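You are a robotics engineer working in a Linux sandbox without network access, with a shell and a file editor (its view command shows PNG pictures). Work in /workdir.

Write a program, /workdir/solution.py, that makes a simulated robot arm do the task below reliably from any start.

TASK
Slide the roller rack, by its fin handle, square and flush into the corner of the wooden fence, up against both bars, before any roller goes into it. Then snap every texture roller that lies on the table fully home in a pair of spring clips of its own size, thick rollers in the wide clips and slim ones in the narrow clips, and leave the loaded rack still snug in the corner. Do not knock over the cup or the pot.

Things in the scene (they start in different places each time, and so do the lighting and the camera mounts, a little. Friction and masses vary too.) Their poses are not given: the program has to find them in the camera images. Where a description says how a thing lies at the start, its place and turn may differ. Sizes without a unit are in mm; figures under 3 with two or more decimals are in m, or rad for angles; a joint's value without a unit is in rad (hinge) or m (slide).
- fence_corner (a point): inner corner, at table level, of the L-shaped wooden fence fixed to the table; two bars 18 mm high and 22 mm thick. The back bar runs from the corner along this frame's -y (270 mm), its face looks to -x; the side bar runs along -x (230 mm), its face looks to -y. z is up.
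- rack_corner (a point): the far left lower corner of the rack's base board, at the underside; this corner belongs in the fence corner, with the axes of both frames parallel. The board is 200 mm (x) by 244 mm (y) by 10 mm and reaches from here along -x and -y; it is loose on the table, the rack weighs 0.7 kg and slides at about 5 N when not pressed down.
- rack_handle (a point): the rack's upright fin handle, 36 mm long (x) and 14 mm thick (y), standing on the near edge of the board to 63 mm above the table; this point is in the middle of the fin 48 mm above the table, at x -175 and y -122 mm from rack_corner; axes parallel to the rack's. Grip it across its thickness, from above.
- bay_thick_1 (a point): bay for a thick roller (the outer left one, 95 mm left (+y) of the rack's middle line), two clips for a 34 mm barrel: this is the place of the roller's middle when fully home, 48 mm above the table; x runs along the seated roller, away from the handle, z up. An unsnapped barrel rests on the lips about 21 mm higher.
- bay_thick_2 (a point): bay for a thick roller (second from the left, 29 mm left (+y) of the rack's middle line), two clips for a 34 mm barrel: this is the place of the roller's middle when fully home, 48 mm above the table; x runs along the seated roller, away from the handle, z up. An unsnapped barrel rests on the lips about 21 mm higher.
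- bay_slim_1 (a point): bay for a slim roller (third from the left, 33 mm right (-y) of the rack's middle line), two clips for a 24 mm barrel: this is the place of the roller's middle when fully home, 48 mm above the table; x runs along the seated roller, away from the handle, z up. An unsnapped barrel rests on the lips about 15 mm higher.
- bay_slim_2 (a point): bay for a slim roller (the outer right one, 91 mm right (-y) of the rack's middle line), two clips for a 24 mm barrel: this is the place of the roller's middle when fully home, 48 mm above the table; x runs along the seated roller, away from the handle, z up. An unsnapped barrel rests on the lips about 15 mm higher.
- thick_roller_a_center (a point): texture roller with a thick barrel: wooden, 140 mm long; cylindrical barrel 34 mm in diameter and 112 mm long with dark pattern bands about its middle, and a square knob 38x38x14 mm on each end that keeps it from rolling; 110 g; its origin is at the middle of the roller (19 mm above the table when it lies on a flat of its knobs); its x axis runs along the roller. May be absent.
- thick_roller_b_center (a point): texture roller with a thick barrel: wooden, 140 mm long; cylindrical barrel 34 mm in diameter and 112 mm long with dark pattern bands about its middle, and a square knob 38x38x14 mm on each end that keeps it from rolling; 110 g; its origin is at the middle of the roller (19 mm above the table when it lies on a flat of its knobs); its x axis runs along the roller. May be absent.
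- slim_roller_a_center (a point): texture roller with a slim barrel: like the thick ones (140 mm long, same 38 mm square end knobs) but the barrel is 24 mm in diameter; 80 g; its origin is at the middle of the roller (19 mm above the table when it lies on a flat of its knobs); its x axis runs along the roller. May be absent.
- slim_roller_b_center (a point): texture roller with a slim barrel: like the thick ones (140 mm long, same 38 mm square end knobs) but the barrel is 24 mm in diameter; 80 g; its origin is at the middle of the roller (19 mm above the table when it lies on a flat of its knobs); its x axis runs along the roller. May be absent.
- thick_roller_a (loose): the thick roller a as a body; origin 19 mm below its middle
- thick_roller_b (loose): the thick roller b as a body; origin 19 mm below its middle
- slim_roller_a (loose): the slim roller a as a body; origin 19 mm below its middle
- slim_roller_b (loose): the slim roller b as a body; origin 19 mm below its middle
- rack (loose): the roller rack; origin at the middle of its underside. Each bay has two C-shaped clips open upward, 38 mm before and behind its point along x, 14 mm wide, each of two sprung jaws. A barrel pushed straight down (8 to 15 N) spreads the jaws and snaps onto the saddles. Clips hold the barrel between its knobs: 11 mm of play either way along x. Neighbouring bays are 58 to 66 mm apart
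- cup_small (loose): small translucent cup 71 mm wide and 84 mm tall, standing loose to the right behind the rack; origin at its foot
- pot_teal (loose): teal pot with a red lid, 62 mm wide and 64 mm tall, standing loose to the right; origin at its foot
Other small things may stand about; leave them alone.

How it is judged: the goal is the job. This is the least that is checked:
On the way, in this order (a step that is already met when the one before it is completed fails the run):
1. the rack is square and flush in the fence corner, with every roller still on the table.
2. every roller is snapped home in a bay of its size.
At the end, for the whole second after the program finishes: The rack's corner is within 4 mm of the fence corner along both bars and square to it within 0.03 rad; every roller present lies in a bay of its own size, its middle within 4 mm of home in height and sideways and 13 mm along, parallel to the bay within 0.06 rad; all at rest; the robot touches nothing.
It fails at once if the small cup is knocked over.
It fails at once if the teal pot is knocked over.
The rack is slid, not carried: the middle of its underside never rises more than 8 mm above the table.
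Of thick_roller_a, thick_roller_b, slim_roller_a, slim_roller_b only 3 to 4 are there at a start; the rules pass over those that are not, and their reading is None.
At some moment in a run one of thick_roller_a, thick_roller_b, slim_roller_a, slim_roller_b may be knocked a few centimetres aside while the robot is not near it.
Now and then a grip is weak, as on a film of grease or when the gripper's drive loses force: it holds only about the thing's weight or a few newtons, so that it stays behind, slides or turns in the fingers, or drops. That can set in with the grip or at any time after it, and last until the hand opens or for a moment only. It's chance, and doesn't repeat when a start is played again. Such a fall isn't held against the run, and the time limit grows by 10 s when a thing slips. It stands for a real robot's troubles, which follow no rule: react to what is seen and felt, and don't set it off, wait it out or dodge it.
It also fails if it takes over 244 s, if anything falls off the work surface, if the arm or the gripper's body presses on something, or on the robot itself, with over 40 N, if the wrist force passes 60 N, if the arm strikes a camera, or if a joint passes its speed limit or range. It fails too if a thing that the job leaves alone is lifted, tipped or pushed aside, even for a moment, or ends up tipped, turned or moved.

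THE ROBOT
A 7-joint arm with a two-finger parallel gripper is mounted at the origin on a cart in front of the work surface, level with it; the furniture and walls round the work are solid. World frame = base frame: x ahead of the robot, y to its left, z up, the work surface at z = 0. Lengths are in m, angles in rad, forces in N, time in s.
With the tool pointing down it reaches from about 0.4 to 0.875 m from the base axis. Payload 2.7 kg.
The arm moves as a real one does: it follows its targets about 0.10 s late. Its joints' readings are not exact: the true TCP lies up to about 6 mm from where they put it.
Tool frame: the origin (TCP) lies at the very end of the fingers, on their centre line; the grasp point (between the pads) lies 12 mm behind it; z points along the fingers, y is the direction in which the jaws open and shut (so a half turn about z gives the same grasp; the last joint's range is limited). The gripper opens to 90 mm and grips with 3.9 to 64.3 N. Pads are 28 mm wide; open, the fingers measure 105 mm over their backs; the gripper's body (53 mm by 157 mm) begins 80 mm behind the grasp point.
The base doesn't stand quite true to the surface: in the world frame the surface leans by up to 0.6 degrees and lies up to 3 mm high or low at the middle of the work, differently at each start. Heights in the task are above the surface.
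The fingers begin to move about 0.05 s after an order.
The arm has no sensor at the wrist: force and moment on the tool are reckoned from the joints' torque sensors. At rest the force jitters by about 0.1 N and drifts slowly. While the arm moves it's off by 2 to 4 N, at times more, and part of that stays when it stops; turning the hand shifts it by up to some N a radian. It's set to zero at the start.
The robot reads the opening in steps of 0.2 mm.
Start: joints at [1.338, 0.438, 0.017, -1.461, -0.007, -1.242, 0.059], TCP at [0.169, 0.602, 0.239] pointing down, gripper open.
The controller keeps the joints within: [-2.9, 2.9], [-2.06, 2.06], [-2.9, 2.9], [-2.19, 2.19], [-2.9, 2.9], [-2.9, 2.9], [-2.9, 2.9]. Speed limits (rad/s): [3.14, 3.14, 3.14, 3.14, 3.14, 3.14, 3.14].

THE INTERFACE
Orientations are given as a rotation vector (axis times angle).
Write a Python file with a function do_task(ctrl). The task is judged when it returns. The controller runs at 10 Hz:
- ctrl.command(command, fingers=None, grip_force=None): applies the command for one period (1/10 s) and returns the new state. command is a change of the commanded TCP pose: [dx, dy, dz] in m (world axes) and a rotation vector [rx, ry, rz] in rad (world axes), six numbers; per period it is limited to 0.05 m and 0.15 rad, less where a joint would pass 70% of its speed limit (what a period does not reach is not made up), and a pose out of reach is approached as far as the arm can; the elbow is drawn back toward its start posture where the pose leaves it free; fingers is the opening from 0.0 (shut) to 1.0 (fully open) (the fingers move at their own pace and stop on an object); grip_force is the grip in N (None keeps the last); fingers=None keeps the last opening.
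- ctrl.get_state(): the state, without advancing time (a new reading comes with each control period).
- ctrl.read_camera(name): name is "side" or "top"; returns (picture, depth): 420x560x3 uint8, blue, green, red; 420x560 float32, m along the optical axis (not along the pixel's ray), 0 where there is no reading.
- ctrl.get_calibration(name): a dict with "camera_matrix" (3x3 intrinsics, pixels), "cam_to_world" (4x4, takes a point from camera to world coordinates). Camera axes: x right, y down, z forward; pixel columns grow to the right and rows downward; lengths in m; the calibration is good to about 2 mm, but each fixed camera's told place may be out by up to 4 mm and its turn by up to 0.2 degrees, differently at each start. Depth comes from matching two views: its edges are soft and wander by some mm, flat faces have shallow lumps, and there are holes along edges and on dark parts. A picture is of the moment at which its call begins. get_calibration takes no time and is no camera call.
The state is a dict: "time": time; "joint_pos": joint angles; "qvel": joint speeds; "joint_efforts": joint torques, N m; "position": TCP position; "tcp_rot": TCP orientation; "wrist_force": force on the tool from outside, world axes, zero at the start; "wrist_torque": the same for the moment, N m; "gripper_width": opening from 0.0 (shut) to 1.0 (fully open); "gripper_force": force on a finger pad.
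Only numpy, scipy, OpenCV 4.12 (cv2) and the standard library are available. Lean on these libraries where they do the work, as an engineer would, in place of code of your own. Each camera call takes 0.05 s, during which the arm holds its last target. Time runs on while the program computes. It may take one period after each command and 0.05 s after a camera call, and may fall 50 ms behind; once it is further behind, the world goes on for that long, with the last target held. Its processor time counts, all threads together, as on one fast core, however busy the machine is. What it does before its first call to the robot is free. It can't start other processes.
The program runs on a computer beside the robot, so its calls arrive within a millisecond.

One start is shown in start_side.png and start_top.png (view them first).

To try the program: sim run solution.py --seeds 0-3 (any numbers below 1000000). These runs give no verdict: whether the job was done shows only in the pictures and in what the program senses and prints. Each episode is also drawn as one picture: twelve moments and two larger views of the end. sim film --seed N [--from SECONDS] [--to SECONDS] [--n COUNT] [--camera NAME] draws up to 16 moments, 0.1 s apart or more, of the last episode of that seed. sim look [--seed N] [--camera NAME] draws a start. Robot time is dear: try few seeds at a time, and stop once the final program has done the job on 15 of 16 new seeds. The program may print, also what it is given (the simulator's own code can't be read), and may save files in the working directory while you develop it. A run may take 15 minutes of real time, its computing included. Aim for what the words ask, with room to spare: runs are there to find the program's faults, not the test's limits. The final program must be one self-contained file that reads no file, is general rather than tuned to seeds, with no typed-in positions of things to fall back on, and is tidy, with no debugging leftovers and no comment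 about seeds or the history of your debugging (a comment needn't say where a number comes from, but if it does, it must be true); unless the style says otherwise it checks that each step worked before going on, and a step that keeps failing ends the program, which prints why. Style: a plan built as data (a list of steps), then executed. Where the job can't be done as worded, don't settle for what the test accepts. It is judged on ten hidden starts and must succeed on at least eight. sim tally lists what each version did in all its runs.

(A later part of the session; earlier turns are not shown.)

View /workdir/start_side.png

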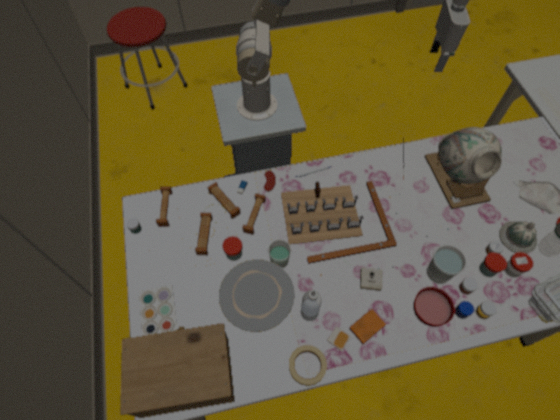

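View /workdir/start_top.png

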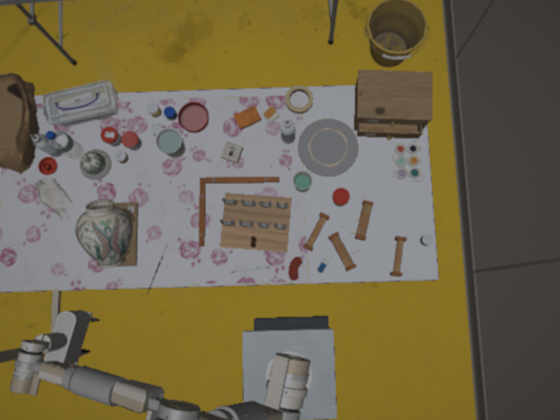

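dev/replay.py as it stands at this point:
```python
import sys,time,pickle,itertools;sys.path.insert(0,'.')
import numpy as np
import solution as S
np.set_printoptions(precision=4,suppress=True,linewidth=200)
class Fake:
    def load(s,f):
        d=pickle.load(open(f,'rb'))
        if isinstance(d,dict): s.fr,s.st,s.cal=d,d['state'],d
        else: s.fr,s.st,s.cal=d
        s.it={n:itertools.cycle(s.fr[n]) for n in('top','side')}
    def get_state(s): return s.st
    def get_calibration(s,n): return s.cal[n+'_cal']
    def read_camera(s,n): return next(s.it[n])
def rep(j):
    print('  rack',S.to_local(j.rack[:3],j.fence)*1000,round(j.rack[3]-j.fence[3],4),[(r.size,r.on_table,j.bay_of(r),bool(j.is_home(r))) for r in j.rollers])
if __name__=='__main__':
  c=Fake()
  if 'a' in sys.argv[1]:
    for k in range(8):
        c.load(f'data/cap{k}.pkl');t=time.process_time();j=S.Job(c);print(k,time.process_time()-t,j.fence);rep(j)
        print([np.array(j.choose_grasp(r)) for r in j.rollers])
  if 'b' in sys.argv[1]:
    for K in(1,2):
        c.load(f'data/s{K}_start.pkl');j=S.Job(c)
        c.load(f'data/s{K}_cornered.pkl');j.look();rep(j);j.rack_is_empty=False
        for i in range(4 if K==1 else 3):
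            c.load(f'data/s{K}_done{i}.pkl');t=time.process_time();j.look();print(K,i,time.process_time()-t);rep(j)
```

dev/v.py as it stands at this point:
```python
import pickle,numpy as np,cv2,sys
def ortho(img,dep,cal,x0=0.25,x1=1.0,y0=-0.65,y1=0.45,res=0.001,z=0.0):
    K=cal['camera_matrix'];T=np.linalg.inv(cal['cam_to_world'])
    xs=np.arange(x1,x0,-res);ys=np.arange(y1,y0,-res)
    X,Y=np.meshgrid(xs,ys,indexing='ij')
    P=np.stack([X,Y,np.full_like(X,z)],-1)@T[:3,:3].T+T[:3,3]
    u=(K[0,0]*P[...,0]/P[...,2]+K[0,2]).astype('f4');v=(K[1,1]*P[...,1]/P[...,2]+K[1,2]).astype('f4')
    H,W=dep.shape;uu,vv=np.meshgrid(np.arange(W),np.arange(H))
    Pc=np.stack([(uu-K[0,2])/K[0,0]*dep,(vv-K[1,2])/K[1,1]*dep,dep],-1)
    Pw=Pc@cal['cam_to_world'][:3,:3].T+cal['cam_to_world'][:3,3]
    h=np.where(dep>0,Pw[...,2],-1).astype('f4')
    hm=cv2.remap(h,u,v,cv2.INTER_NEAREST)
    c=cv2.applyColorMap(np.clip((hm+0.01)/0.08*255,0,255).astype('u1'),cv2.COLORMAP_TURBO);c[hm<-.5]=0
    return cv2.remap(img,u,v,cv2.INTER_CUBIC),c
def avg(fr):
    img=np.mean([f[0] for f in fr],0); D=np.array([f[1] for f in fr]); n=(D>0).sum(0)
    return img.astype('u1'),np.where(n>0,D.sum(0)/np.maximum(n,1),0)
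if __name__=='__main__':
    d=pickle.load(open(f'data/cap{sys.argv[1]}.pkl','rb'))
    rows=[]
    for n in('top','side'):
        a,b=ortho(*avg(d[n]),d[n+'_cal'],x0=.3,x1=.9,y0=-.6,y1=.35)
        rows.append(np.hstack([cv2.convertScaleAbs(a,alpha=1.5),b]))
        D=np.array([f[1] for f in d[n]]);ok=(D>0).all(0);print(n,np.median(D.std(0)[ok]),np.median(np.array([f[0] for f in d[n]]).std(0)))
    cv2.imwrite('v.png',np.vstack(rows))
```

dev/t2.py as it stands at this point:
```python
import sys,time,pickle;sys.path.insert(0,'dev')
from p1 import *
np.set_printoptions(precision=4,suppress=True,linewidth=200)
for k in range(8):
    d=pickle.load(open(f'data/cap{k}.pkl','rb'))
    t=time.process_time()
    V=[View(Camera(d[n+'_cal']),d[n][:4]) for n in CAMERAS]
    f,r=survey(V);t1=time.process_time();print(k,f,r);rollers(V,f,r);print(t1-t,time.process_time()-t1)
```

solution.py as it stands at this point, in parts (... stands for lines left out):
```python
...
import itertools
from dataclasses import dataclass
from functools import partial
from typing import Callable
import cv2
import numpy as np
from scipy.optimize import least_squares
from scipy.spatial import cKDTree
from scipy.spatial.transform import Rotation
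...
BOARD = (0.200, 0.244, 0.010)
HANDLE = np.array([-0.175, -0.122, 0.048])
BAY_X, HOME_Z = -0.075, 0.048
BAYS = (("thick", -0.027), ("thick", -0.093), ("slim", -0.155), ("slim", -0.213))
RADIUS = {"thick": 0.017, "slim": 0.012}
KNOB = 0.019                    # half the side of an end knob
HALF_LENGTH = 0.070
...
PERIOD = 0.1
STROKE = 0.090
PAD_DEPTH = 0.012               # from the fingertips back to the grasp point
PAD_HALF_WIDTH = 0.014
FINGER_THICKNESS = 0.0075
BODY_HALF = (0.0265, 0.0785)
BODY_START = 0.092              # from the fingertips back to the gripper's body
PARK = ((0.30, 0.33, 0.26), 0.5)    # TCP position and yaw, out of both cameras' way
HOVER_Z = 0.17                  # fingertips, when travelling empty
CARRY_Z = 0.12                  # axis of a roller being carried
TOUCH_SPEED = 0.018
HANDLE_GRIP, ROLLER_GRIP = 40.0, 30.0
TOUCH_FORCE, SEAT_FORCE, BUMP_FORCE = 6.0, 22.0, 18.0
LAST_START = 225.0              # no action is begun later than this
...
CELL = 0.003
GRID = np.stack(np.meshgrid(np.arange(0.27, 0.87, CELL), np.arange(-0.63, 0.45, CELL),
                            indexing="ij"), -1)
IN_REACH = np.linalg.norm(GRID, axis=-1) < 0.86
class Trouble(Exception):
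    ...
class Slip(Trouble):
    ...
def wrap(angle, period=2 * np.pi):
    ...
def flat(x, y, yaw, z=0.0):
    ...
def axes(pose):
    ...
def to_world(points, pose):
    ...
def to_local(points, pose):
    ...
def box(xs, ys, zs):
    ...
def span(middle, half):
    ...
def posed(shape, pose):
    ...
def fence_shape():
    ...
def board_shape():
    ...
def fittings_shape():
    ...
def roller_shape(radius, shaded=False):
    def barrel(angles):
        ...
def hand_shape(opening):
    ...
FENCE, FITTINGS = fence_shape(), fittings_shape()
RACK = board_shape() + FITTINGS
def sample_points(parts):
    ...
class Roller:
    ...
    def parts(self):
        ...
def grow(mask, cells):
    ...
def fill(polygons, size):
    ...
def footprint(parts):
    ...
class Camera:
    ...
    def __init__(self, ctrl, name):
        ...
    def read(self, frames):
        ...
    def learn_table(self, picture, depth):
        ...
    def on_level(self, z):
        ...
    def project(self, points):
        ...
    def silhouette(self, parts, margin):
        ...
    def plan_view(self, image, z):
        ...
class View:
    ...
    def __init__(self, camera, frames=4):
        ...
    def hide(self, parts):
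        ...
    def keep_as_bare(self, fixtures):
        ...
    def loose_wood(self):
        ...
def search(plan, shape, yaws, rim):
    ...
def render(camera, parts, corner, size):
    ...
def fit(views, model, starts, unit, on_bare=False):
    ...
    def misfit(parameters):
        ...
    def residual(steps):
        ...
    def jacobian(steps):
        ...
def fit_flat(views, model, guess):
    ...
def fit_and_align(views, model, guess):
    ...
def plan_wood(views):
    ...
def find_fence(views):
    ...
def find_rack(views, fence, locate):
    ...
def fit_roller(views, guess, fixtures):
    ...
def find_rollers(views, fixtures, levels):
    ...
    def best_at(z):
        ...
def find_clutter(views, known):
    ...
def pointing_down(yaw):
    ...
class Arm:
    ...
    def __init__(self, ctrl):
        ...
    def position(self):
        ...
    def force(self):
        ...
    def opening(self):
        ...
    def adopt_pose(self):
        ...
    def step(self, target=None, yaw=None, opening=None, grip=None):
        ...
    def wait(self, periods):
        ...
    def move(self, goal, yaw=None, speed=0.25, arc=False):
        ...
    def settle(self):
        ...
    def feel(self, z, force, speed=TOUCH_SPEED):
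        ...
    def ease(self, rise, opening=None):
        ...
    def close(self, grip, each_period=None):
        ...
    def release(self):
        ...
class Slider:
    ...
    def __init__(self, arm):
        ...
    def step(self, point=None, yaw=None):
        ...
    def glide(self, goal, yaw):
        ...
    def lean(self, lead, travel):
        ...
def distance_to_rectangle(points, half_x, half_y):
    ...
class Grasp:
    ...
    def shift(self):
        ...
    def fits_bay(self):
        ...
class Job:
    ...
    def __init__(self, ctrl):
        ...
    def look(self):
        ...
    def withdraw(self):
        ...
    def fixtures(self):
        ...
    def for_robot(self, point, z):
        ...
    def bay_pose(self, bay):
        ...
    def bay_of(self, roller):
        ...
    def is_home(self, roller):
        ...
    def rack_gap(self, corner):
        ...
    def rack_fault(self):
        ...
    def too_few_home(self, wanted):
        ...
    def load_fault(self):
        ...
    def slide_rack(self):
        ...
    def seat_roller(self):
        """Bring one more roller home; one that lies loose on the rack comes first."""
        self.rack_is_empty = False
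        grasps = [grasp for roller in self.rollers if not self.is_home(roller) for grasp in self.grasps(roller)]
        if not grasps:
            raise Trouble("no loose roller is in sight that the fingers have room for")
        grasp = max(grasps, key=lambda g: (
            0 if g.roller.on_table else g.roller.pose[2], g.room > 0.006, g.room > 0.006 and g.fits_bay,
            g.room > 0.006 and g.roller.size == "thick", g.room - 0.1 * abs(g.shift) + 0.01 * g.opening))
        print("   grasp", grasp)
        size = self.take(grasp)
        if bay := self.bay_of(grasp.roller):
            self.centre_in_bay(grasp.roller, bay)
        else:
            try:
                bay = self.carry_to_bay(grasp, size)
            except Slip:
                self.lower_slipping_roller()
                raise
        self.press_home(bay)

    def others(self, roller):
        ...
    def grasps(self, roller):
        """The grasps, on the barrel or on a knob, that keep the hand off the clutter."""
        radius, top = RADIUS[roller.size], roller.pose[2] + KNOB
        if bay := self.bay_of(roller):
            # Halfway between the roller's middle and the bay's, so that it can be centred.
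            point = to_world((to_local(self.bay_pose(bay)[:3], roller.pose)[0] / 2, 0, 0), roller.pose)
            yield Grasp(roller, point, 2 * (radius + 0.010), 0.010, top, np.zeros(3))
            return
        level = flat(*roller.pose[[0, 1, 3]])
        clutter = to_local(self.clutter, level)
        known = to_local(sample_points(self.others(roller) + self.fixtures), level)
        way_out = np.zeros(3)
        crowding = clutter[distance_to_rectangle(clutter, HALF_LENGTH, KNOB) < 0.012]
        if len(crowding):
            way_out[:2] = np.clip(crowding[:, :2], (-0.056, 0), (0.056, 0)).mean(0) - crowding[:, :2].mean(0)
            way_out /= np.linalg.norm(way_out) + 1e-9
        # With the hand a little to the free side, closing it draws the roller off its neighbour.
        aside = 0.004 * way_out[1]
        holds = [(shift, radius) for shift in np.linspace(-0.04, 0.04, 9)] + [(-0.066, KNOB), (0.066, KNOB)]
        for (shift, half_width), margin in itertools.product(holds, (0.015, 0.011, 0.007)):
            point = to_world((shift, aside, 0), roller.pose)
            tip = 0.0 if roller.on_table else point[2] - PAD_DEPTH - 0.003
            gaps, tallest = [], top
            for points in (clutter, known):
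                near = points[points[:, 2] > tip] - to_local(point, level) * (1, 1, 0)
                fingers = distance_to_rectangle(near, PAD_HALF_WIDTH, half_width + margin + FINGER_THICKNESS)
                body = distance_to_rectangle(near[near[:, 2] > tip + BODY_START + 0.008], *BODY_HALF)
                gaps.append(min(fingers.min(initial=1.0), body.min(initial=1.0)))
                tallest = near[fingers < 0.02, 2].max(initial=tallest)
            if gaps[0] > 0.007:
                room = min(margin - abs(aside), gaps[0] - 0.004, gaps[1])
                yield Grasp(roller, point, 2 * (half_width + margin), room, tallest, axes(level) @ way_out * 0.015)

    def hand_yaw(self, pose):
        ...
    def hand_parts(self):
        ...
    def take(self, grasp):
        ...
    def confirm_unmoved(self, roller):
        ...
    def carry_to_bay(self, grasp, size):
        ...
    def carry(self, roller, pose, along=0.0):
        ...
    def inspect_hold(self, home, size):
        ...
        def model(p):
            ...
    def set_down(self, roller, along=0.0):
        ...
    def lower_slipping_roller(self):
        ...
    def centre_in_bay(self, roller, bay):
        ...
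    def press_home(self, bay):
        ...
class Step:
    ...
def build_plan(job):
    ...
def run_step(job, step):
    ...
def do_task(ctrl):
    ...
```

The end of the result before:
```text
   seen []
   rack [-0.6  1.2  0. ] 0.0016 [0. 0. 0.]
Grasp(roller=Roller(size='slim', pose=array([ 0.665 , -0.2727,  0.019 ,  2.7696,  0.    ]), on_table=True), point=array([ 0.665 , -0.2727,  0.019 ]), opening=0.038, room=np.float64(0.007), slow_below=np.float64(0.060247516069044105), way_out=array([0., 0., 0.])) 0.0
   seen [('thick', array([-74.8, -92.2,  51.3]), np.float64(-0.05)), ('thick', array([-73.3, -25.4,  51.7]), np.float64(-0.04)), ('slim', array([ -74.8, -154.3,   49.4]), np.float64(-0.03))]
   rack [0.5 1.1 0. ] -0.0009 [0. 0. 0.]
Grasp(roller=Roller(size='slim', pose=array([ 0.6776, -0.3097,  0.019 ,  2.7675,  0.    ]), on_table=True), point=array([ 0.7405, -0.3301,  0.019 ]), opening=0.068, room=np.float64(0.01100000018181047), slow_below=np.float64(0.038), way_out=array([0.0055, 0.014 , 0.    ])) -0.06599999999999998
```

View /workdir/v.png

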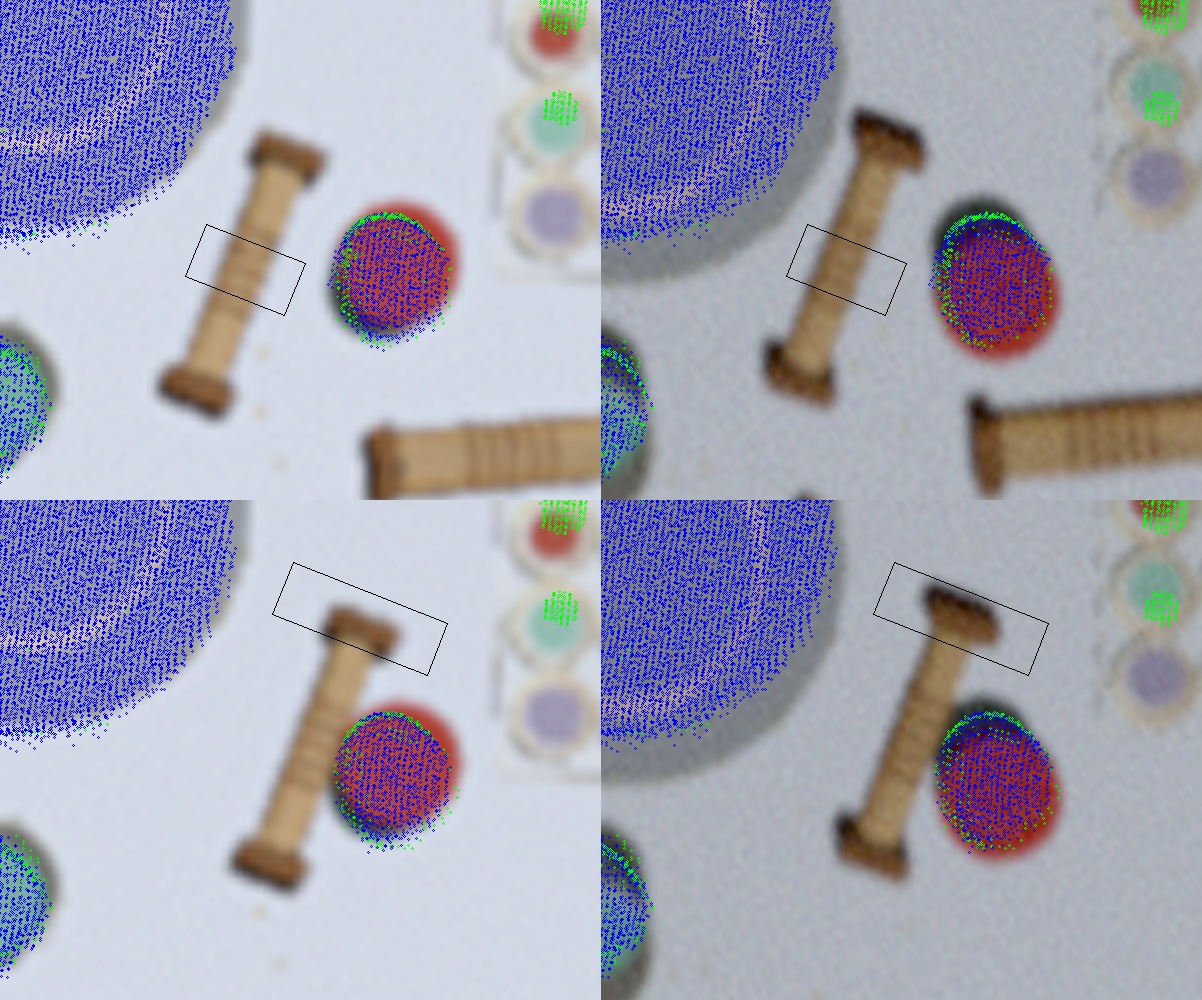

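```bash
cd /workdir; python3 - <<'E'
s=open('solution.py').read()
s=s.replace("holds = [(shift, radius) for shift in np.linspace(-0.04, 0.04, 9)] + [(-0.066, KNOB), (0.066, KNOB)]","holds = [(shift, radius) for shift in (0, -0.008, 0.008, -0.02, 0.02, -0.033, 0.033)]\n        holds += [(-0.066, KNOB), (0.066, KNOB)]")
s=s.replace('print("   grasp", grasp)','print("   grasp", grasp.roller.size, grasp.roller.pose, round(grasp.shift, 3), round(grasp.opening, 3), round(grasp.room, 4), grasp.way_out)')
open('solution.py','w').write(s)
E
cat > dev/t10.py <<'E'
import sys;sys.path.insert(0,'dev')
from replay import *
import io,contextlib
c=Fake()
for k in range(8):
    with contextlib.redirect_stdout(io.StringIO()):
        c.load(f'data/cap{k}.pkl');j=S.Job(c)
    p=j.clutter;print(np.percentile(p[np.hypot(p[:,0]-.79,p[:,1]+.17)<.07,2],(50,99)))
E
python3 dev/t10.py; cat solution.py dev/tap.py > dev/run.py; sim run dev/run.py --seeds 5-5 | grep -v -e '^       cand' -e seen; sim run dev/run.py --seeds 1-1 | grep -v -e '^       cand' -e seen
```

```text
[0.0781 0.0869]
[0.0784 0.0855]
[0.0799 0.0867]
[0.0786 0.0863]
[0.0788 0.0853]
[0.0783 0.0857]
[0.0777 0.0875]
[0.0784 0.0845]
seed 5: ran (143.35 s, 14.15 s of it while the program computed)
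  peaks (forces smoothed over 0.04 s; joint_speed as a share of its limit): {'wrist_N': 29.06, 'joint_speed': 0.27}
  printed:
    key 273448
       rack [  -9.3 -101.7    0. ] -0.2493 [0. 0. 0.]
      0.0 s  slide the rack into the corner: the rack is 9.3 mm and 101.7 mm off the bars, -0.249 rad off square
       rack [-0.4  1.1  0. ] 0.0005 [0.     0.0023 0.    ]
     22.0 s  seat roller 1 of 4: 0 of the 4 rollers in sight are home
       grasp thick [ 0.4232 -0.2883  0.019   2.1634  0.    ] 0.0 0.064 0.015 [0. 0. 0.]
       changed 0
       hold [0.0019 0.0002 0.1032] 0.84
       rack [-0.4  1.1  0. ] 0.0008 [0.     0.0023 0.    ]
     44.4 s  seat roller 2 of 4: 1 of the 4 rollers in sight are home
       grasp thick [ 0.5747 -0.4057  0.019   1.6635  0.    ] 0.0 0.064 0.015 [0. 0. 0.]
       changed 0
       hold [0.0026 0.0025 0.0324] 0.85
       rack [0.2 1.  0. ] -0.0012 [0.     0.0023 0.    ]
     70.1 s  seat roller 3 of 4: 2 of the 4 rollers in sight are home
       grasp slim [ 0.4787 -0.2136  0.019   2.2957  0.    ] 0.0 0.054 0.015 [0. 0. 0.]
       changed 0
       hold [0.003  0.0038 0.0539] 0.8
       rack [0.5 1.1 0. ] -0.0008 [0.     0.0023 0.    ]
     92.3 s  seat roller 4 of 4: 3 of the 4 rollers in sight are home
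       grasp slim [ 0.6777 -0.3098  0.019   2.7684  0.    ] -0.066 0.068 0.011 [0.0055 0.014  0.    ]
       changed 2
    112.1 s    the roller could be gripped only near its end and was moved to a roomier place
       rack [0.5 1.1 0. ] -0.001 [0.     0.0023 0.    ]
    116.6 s  seat roller 4 of 4: 3 of the 4 rollers in sight are home
       grasp slim [ 0.4189 -0.2884  0.019   2.2252  0.    ] 0.0 0.054 0.015 [0. 0. 0.]
       changed 0
       hold [0.0025 0.0036 0.0688] 0.88
       rack [0.9 2.1 0. ] 0.0047 [0.     0.0023 0.    ]
    Done: the rack is in the corner and 4 rollers are home.
    end 139.2
seed 5 drawn, picture: /workdir/pics/film_20_5.png
1 run
seed 1: ran (118.17 s, 11.57 s of it while the program computed)
  peaks (forces smoothed over 0.04 s; joint_speed as a share of its limit): {'wrist_N': 30.0, 'joint_speed': 0.23}
  printed:
    key 314069
       rack [-46.9 -71.6   0. ] -0.0448 [0. 0. 0.]
      0.0 s  slide the rack into the corner: the rack is 46.9 mm and 71.6 mm off the bars, -0.045 rad off square
       rack [-0.3  1.7  0. ] 0.001 [-0.0002  0.001   0.    ]
     21.9 s  seat roller 1 of 4: 0 of the 4 rollers in sight are home
       grasp thick [ 0.5545 -0.1247  0.019   2.1189  0.    ] 0.0 0.064 0.015 [0. 0. 0.]
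       changed 5
       hold [-0.      0.0033  0.091 ] 0.93
       rack [0.1 1.6 0. ] -0.0006 [-0.0002  0.001   0.    ]
     43.9 s  seat roller 2 of 4: 1 of the 4 rollers in sight are home
       grasp thick [ 0.4947 -0.3151  0.019   1.6332  0.    ] 0.0 0.064 0.015 [0. 0. 0.]
       changed 0
       hold [0.0031 0.0007 0.0235] 0.9
       rack [0.6 1.6 0. ] -0.0024 [-0.0002  0.001   0.    ]
     68.2 s  seat roller 3 of 4: 2 of the 4 rollers in sight are home
       grasp slim [ 0.6127 -0.2087  0.019   2.6044  0.    ] 0.0 0.054 0.015 [0. 0. 0.]
       changed 8
       hold [ 0.0041  0.003  -0.065 ] 0.91
       rack [0.9 1.5 0. ] -0.0027 [-0.0002  0.001   0.    ]
     90.7 s  seat roller 4 of 4: 3 of the 4 rollers in sight are home
       grasp slim [ 0.4931 -0.4452  0.019   2.1639  0.    ] 0.0 0.046 0.0104 [0. 0. 0.]
       changed 0
       hold [ 0.0061  0.0028 -0.2322] 0.9
       rack [1.1 2.  0. ] -0.001 [-0.0002  0.001   0.    ]
    Done: the rack is in the corner and 4 rollers are home.
    end 114.4
seed 1 drawn, picture: /workdir/pics/film_21_1.png
1 run
```

```bash
cd /workdir; cat > dev/t11.py <<'E'
import sys,glob;sys.path.insert(0,'dev')
from replay import *
import cv2,io,contextlib
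from v import ortho
c=Fake();ims=[]
for key in sys.argv[1:]:
    fs=sorted(glob.glob(f'data/r{key}/f*.pkl'),key=lambda f:f);log=pickle.load(open(f'data/r{key}/log.pkl','rb'))[0]
    import os;mt=os.path.getmtime(f'data/r{key}/log.pkl');fs=[f for f in fs if os.path.getmtime(f)>=mt]
    st=[pickle.load(open(f,'rb'))[1] for f in fs]
    with contextlib.redirect_stdout(io.StringIO()):
        c.load(fs[0]);j=S.Job(c)
    n=0
    for f,s in list(zip(fs,st))[1:]:
        c.load(f)
        if np.linalg.norm(s['position']-(.3,.33,.26))<.02:
            with contextlib.redirect_stdout(io.StringIO()): j.look()
            j.rack_is_empty=False;j.pressed=set(S.BAYS)
            last=sorted([r for r in j.rollers if not r.on_table],key=lambda r:S.to_local(r.pose[:3],j.fence)[1])
            if last and n: print('      final along',round(S.to_local(last[0].pose[:3],j.fence)[0]*1000+75,1))
            n=0
        elif s['gripper_force']>10:
            j.arm.state=s;j.arm.adopt_pose();size='thick' if s['gripper_width']>.33 else 'slim'
            bay=min(S.BAYS,key=lambda b:np.linalg.norm(j.bay_pose(b)[:2]-s['position'][:2]));j.table_z=s['position'][2]-.1065
            j.inspect_hold(j.bay_pose(bay),size);n=1;p=s['position']
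            ims.append(np.vstack([cv2.convertScaleAbs(ortho(*c.fr[k][0],c.cal[k+'_cal'],p[0]-.12,p[0]+.12,p[1]-.1,p[1]+.1,.001,.12)[0][:239,:199],alpha=1.5) for k in('top','side')]))
ims+=[ims[0]*0]*(-len(ims)%8)
cv2.imwrite('v.png',np.vstack([np.hstack(ims[i:i+8]) for i in range(0,len(ims),8)]))
E
python3 dev/t11.py 314069 273448 311113 295137 280452
```

View /workdir/v.png

```text
   hold [0.     0.0032 0.0929] 0.93
      final along 3.6
   hold [0.0032 0.0007 0.0193] 0.89
      final along 0.6
   hold [ 0.0041  0.003  -0.064 ] 0.9
      final along -2.5
   hold [ 0.0059  0.0029 -0.2218] 0.89
      final along -1.0
   hold [0.0019 0.0003 0.1027] 0.83
      final along 1.6
   hold [0.0027 0.0025 0.0308] 0.84
      final along 0.3
   hold [0.003  0.0038 0.0539] 0.8
      final along 0.2
   hold [0.0025 0.0036 0.0681] 0.88
      final along 0.0
   hold [-0.0021  0.0004  0.0326] 0.91
      final along 2.1
   hold [ 0.0012  0.0026 -0.0191] 0.92
      final along 1.3
   hold [ 0.0038  0.0026 -0.063 ] 0.9
      final along -2.6
   hold [-0.0037  0.0006  0.0902] 0.87
      final along 3.6
   hold [-0.0017  0.0012  0.0726] 0.91
      final along 2.3
   hold [-0.0019  0.0038 -0.0286] 0.87
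      final along 0.2
   hold [0.0007 0.0031 0.0676] 0.89
      final along 0.8
   hold [0.0002 0.0009 0.0703] 0.89
      final along 0.8
   hold [-0.0023  0.0039 -0.0406] 0.89
      final along -1.5
   hold [-0.0056  0.0024  0.0322] 0.91
      final along 2.5
```

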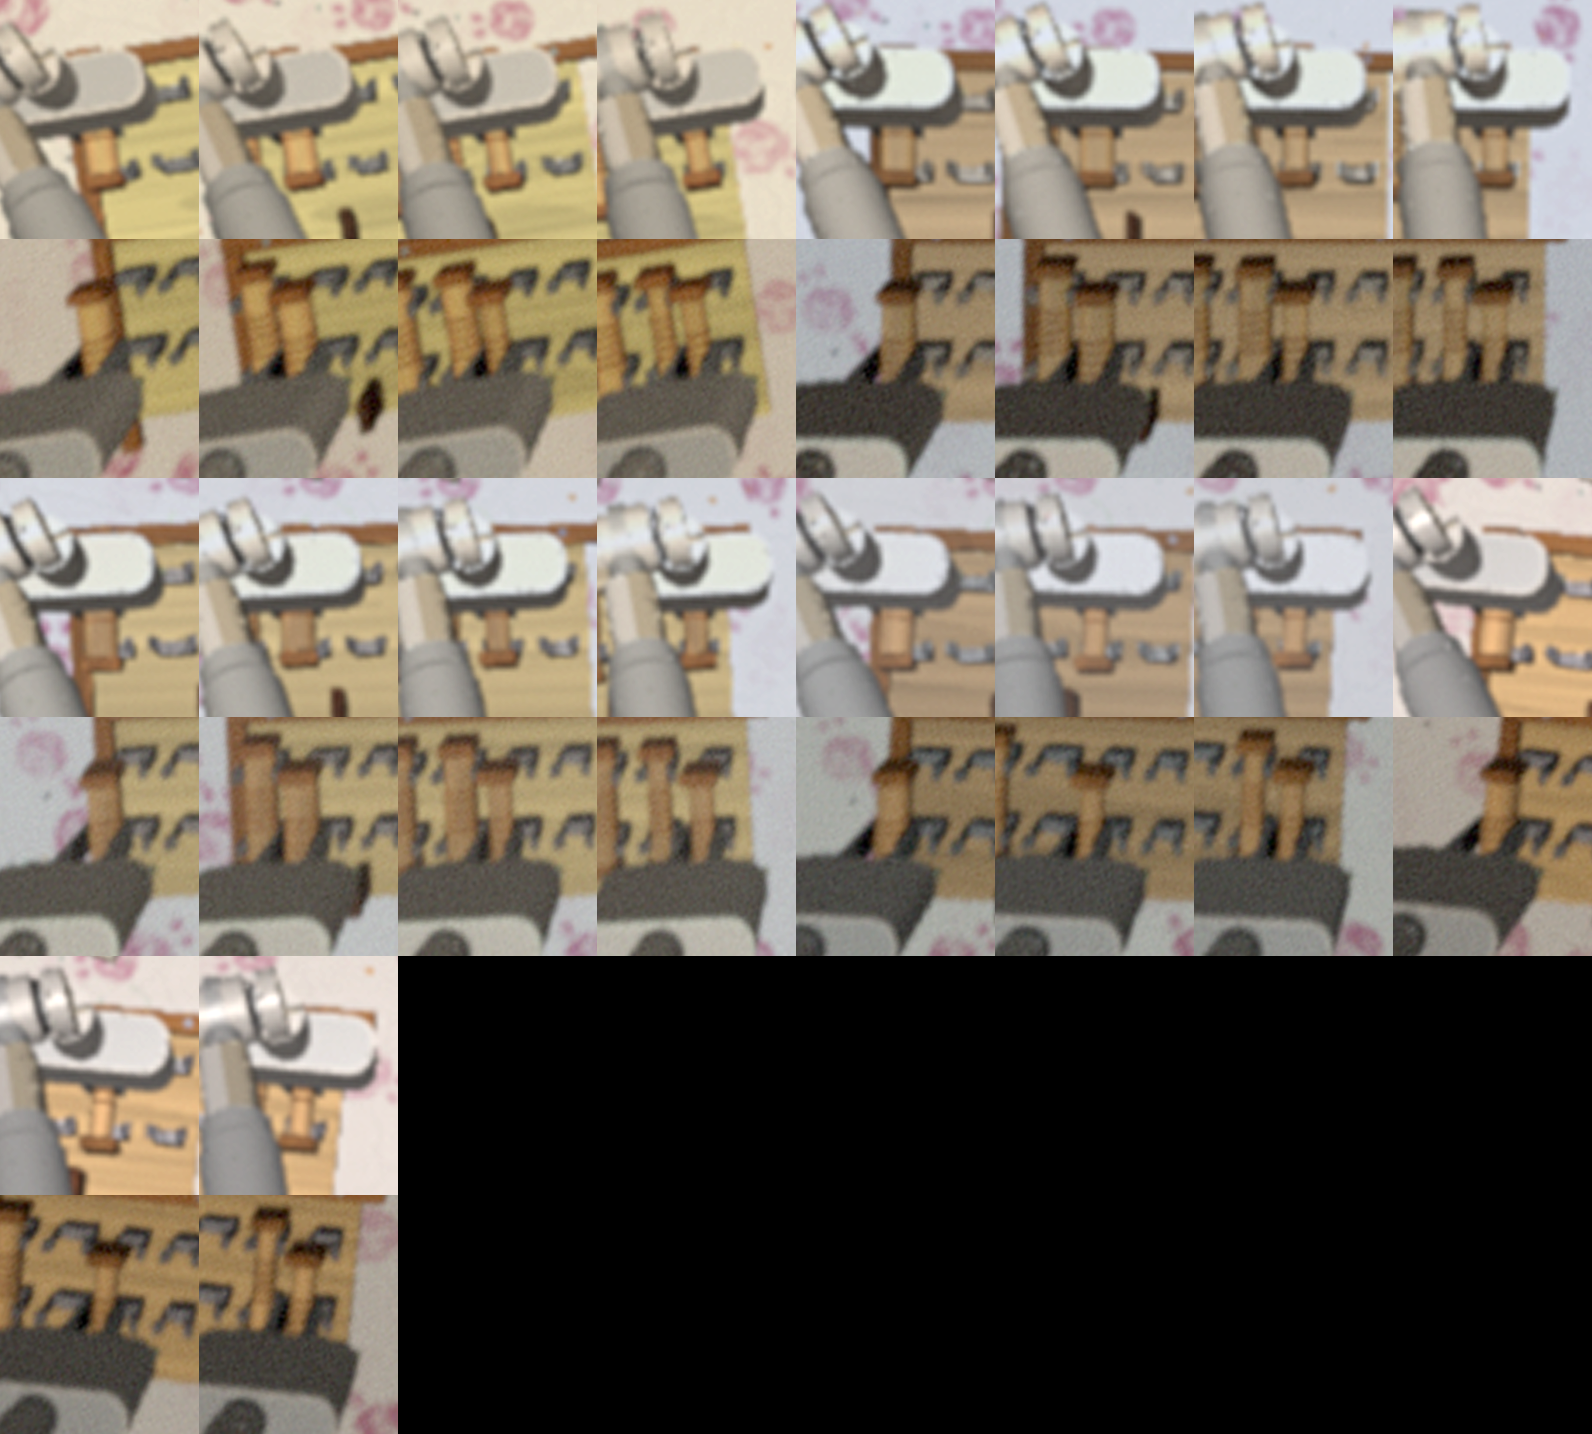

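```bash
cd /workdir; cat > dev/faults.py <<'E'

import sys as _sys
def stack():
    f=_sys._getframe(1);n=[]
    while f: n.append(f.f_code.co_name);f=f.f_back
    return n
class F: count={};weak=False;done=set()
def counted(name):
    orig=getattr(Job,name)
    def w(self,*a,**k):
        F.count[name]=F.count.get(name,0)+1;F.job=self
        return orig(self,*a,**k)
    w.__name__=name;setattr(Job,name,w)
for n in('slide_rack','press_home','carry','seat_roller'): counted(n)
def once(k):
    if k in F.done: return False
    F.done.add(k);print('   ** inject',k);return True
def HOOK(tap,names,fingers,grip):
    st=stack();p=tap.c.get_state()['position']
    if fingers is not None and fingers>0: F.weak=False
    if 'handle' in PLAN and 'glide' in st and 'slide_rack' in st and once('handle'): F.weak=True;grip=3.9
    if 'press_home' in st and F.count['press_home']==PLAN.get('press') and once('press'): F.weak=True;grip=3.9
    for k in('drop','drop2'):
        if k in PLAN and 'carry' in st and F.count['carry']==PLAN[k][0] and to_local(p,F.job.fence)[1]>PLAN[k][1] and once(k): fingers=.7
    return fingers,grip
_cmd=Tap.command
def command(s,*a,**k):
    st=dict(_cmd(s,*a,**k))
    if F.weak: st['gripper_force']=30.
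    return st
Tap.command=command
_ins=Job.inspect_hold
def ins(self,*a):
    r=_ins(self,*a)
    if r is not None and F.count.get('press_home',0)+1==PLAN.get('knob',(0,))[0] and once('knob'): return r+PLAN['knob'][1]
    return r
Job.inspect_hold=ins
_rf=Job.rack_fault
def rf(self):
    if sum(map(self.is_home,self.rollers))==PLAN.get('snug') and once('snug'): return 'pretend the rack has moved'
    return _rf(self)
Job.rack_fault=rf
LAST_START=235
E
(cat solution.py dev/tap.py dev/faults.py; echo "PLAN=dict(handle=1,press=1,knob=(3,.018),snug=3)") > dev/fa.py
(cat solution.py dev/tap.py dev/faults.py; echo "PLAN=dict(drop=(1,-.2),drop2=(4,-.29),knob=(3,-.018))") > dev/fb.py
sim run dev/fa.py --seeds 10-10 | grep -v -e '^       cand' -e changed; sim run dev/fb.py --seeds 11-11 | grep -v -e '^       cand' -e changed
```

```text
seed 10: ran (168.92 s, 19.32 s of it while the program computed)
  peaks (forces smoothed over 0.04 s; joint_speed as a share of its limit): {'wrist_N': 37.55, 'joint_speed': 0.37}
  printed:
    key 299585
       rack [-70.4 -67.3   0. ] 0.1716 [0. 0. 0.]
      0.0 s  slide the rack into the corner: the rack is 70.4 mm and 67.3 mm off the bars, 0.172 rad off square
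       ** inject handle
     14.5 s    the hand moved on without feeling the fence
       rack [-23.9 -42.9   0. ] -0.2212 [0. 0. 0.]
     17.2 s  slide the rack into the corner: the rack is 23.9 mm and 42.9 mm off the bars, -0.221 rad off square
       rack [-0.6  0.8  0. ] -0.0001 [-0.0002 -0.0013 -0.    ]
     34.6 s  seat roller 1 of 4: 0 of the 4 rollers in sight are home
       grasp thick [ 0.5637 -0.2771  0.019   1.7312  0.    ] 0.0 0.064 0.015 [0. 0. 0.]
       hold [0.0004 0.001  0.0847] 0.88
       ** inject press
     55.2 s    the saddles were not felt
       seen [('thick', array([-72.4, -26.4,  49.9]), np.float64(0.04))]
       rack [-0.5  0.7  0. ] -0.0005 [-0.0002 -0.0013 -0.    ]
     58.1 s  seat roller 1 of 4: 0 of the 4 rollers in sight are home
       grasp thick [0.6029 0.3127 0.0499 3.0056 0.0401] 0.001 0.054 0.01 [0. 0. 0.]
       seen [('thick', array([-71.5, -26.9,  50.7]), np.float64(0.03))]
       rack [-0.5  0.7  0. ] -0.0007 [-0.0002 -0.0013 -0.    ]
     69.9 s  seat roller 2 of 4: 1 of the 4 rollers in sight are home
       grasp thick [ 0.4565 -0.4144  0.019   0.9942  0.    ] -0.0 0.064 0.0114 [-0.0077  0.0129  0.    ]
       hold [-0.0052  0.003  -0.0308] 0.94
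       ** inject knob
       seen [('thick', array([-72.5, -27.1,  50.9]), np.float64(0.03)), ('thick', array([-92.7, -93.3,  63.2]), np.float64(0.37))]
       rack [-1.8  0.8  0. ] 0.0032 [-0.0002 -0.0013 -0.    ]
     93.9 s  seat roller 2 of 4: 1 of the 4 rollers in sight are home
       grasp thick [0.5744 0.2489 0.0632 3.0105 0.3674] -0.006 0.054 0.01 [0. 0. 0.]
       seen [('thick', array([-75.3, -93.1,  51.5]), np.float64(0.01)), ('thick', array([-71.4, -27.1,  50.9]), np.float64(0.03))]
       rack [-0.3  0.4  0. ] -0.0015 [-0.0002 -0.0013 -0.    ]
    107.9 s  seat roller 3 of 4: 2 of the 4 rollers in sight are home
       grasp slim [ 0.5329 -0.1386  0.019   2.3639  0.    ] 0.0 0.054 0.015 [0. 0. 0.]
       hold [ 0.0027  0.0041 -0.0362] 0.93
       seen [('thick', array([-75.2, -93.1,  51.5]), np.float64(0.01)), ('thick', array([-71.4, -27.1,  50.9]), np.float64(0.03)), ('slim', array([ -76.7, -154.5,   48. ]), np.float64(-0.0))]
       rack [-0.1  0.3  0. ] -0.0018 [-0.0002 -0.0013 -0.    ]
       ** inject snug
    129.1 s  keep the rack snug in the corner: pretend the rack has moved
       seen [('thick', array([-75.7, -92.4,  50.8]), np.float64(0.0)), ('thick', array([-71.5, -26.6,  50.4]), np.float64(0.03)), ('slim', array([ -76.2, -154.1,   49. ]), np.float64(0.0))]
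       rack [-0.1  0.5  0. ] -0.0019 [-0.0002 -0.0013 -0.    ]
    143.1 s  seat roller 4 of 4: 3 of the 4 rollers in sight are home
       grasp slim [ 0.4369 -0.1977  0.019   2.0067  0.    ] 0.0 0.054 0.015 [0. 0. 0.]
       hold [0.0007 0.0004 0.0398] 0.91
       seen [('thick', array([-75.7, -92.5,  50.9]), np.float64(0.0)), ('thick', array([-71.4, -26.6,  50.6]), np.float64(0.03)), ('slim', array([ -73.1, -212.5,   48.9]), np.float64(0.0)), ('slim', array([ -76.2, -154.1,   48.9]), np.float64(0.0))]
       rack [0.  1.4 0. ] 0.0019 [-0.0002 -0.0013 -0.    ]
    Done: the rack is in the corner and 4 rollers are home.
    end 165.0
seed 10 drawn, picture: /workdir/pics/film_22_10.png
1 run
seed 11: ran (98.26 s, 15.06 s of it while the program computed)
  peaks (forces smoothed over 0.04 s; joint_speed as a share of its limit): {'wrist_N': 35.58, 'joint_speed': 0.37}
  printed:
    key 269324
       rack [-28.4 -75.1   0. ] -0.2149 [0. 0. 0.]
      0.0 s  slide the rack into the corner: the rack is 28.4 mm and 75.1 mm off the bars, -0.215 rad off square
       rack [-0.4  1.8  0. ] 0.0013 [0.0001 0.006  0.    ]
     21.3 s  seat roller 1 of 5: 0 of the 5 rollers in sight are home
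       grasp thick [ 0.5442 -0.3855  0.019   1.0263  0.    ] 0.0 0.064 0.015 [0. 0. 0.]
       ** inject drop
     41.1 s    the grip gave way
       seen [('thick', array([-158.1, -154.2,   54.8]), np.float64(-0.56))]
       rack [-0.6  1.7  0. ] 0.0016 [0.0001 0.006  0.    ]
     44.1 s  seat roller 1 of 5: 0 of the 5 rollers in sight are home
       grasp thick [ 0.5332  0.1865  0.0548  0.0004 -0.5615] 0.066 0.068 0.015 [0. 0. 0.]
     52.0 s    the roller is caught in the rack
       seen [('thick', array([-158.2, -154.3,   54.6]), np.float64(-0.56))]
       rack [-0.6  1.7  0. ] 0.0016 [0.0001 0.006  0.    ]
     54.6 s  seat roller 1 of 5: 0 of the 5 rollers in sight are home
       grasp thick [ 0.5332  0.1864  0.0546  0.     -0.5628] 0.066 0.068 0.015 [0. 0. 0.]
     62.9 s    the roller is caught in the rack
       seen [('thick', array([-158.1, -153.4,   54.8]), np.float64(-0.56))]
       rack [-0.6  1.7  0. ] 0.0014 [0.0001 0.006  0.    ]
     65.4 s  seat roller 1 of 5: 0 of the 5 rollers in sight are home
       grasp thick [ 0.5333  0.1873  0.0548 -0.0135 -0.5644] 0.066 0.068 0.015 [0. 0. 0.]
     73.6 s    the roller is caught in the rack
       seen [('thick', array([-158.1, -153.8,   55. ]), np.float64(-0.56))]
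       rack [-0.6  1.7  0. ] 0.0014 [0.0001 0.006  0.    ]
     76.2 s  seat roller 1 of 5: 0 of the 5 rollers in sight are home
       grasp thick [ 0.5333  0.1869  0.055  -0.0079 -0.5622] 0.066 0.068 0.015 [0. 0. 0.]
     90.7 s    the roller could be gripped only near its end and was moved to a roomier place
       seen [('thick', array([-153.3, -725.9,   34.9]), np.float64(-0.23))]
       rack [-0.5  1.7  0. ] 0.0011 [0.0001 0.006  0.    ]
    Stopped: 'seat roller 1 of 5' failed 5 times: 0 of the 4 rollers in sight are home
    end 94.9
seed 11 drawn, picture: /workdir/pics/film_23_11.png
1 run
```

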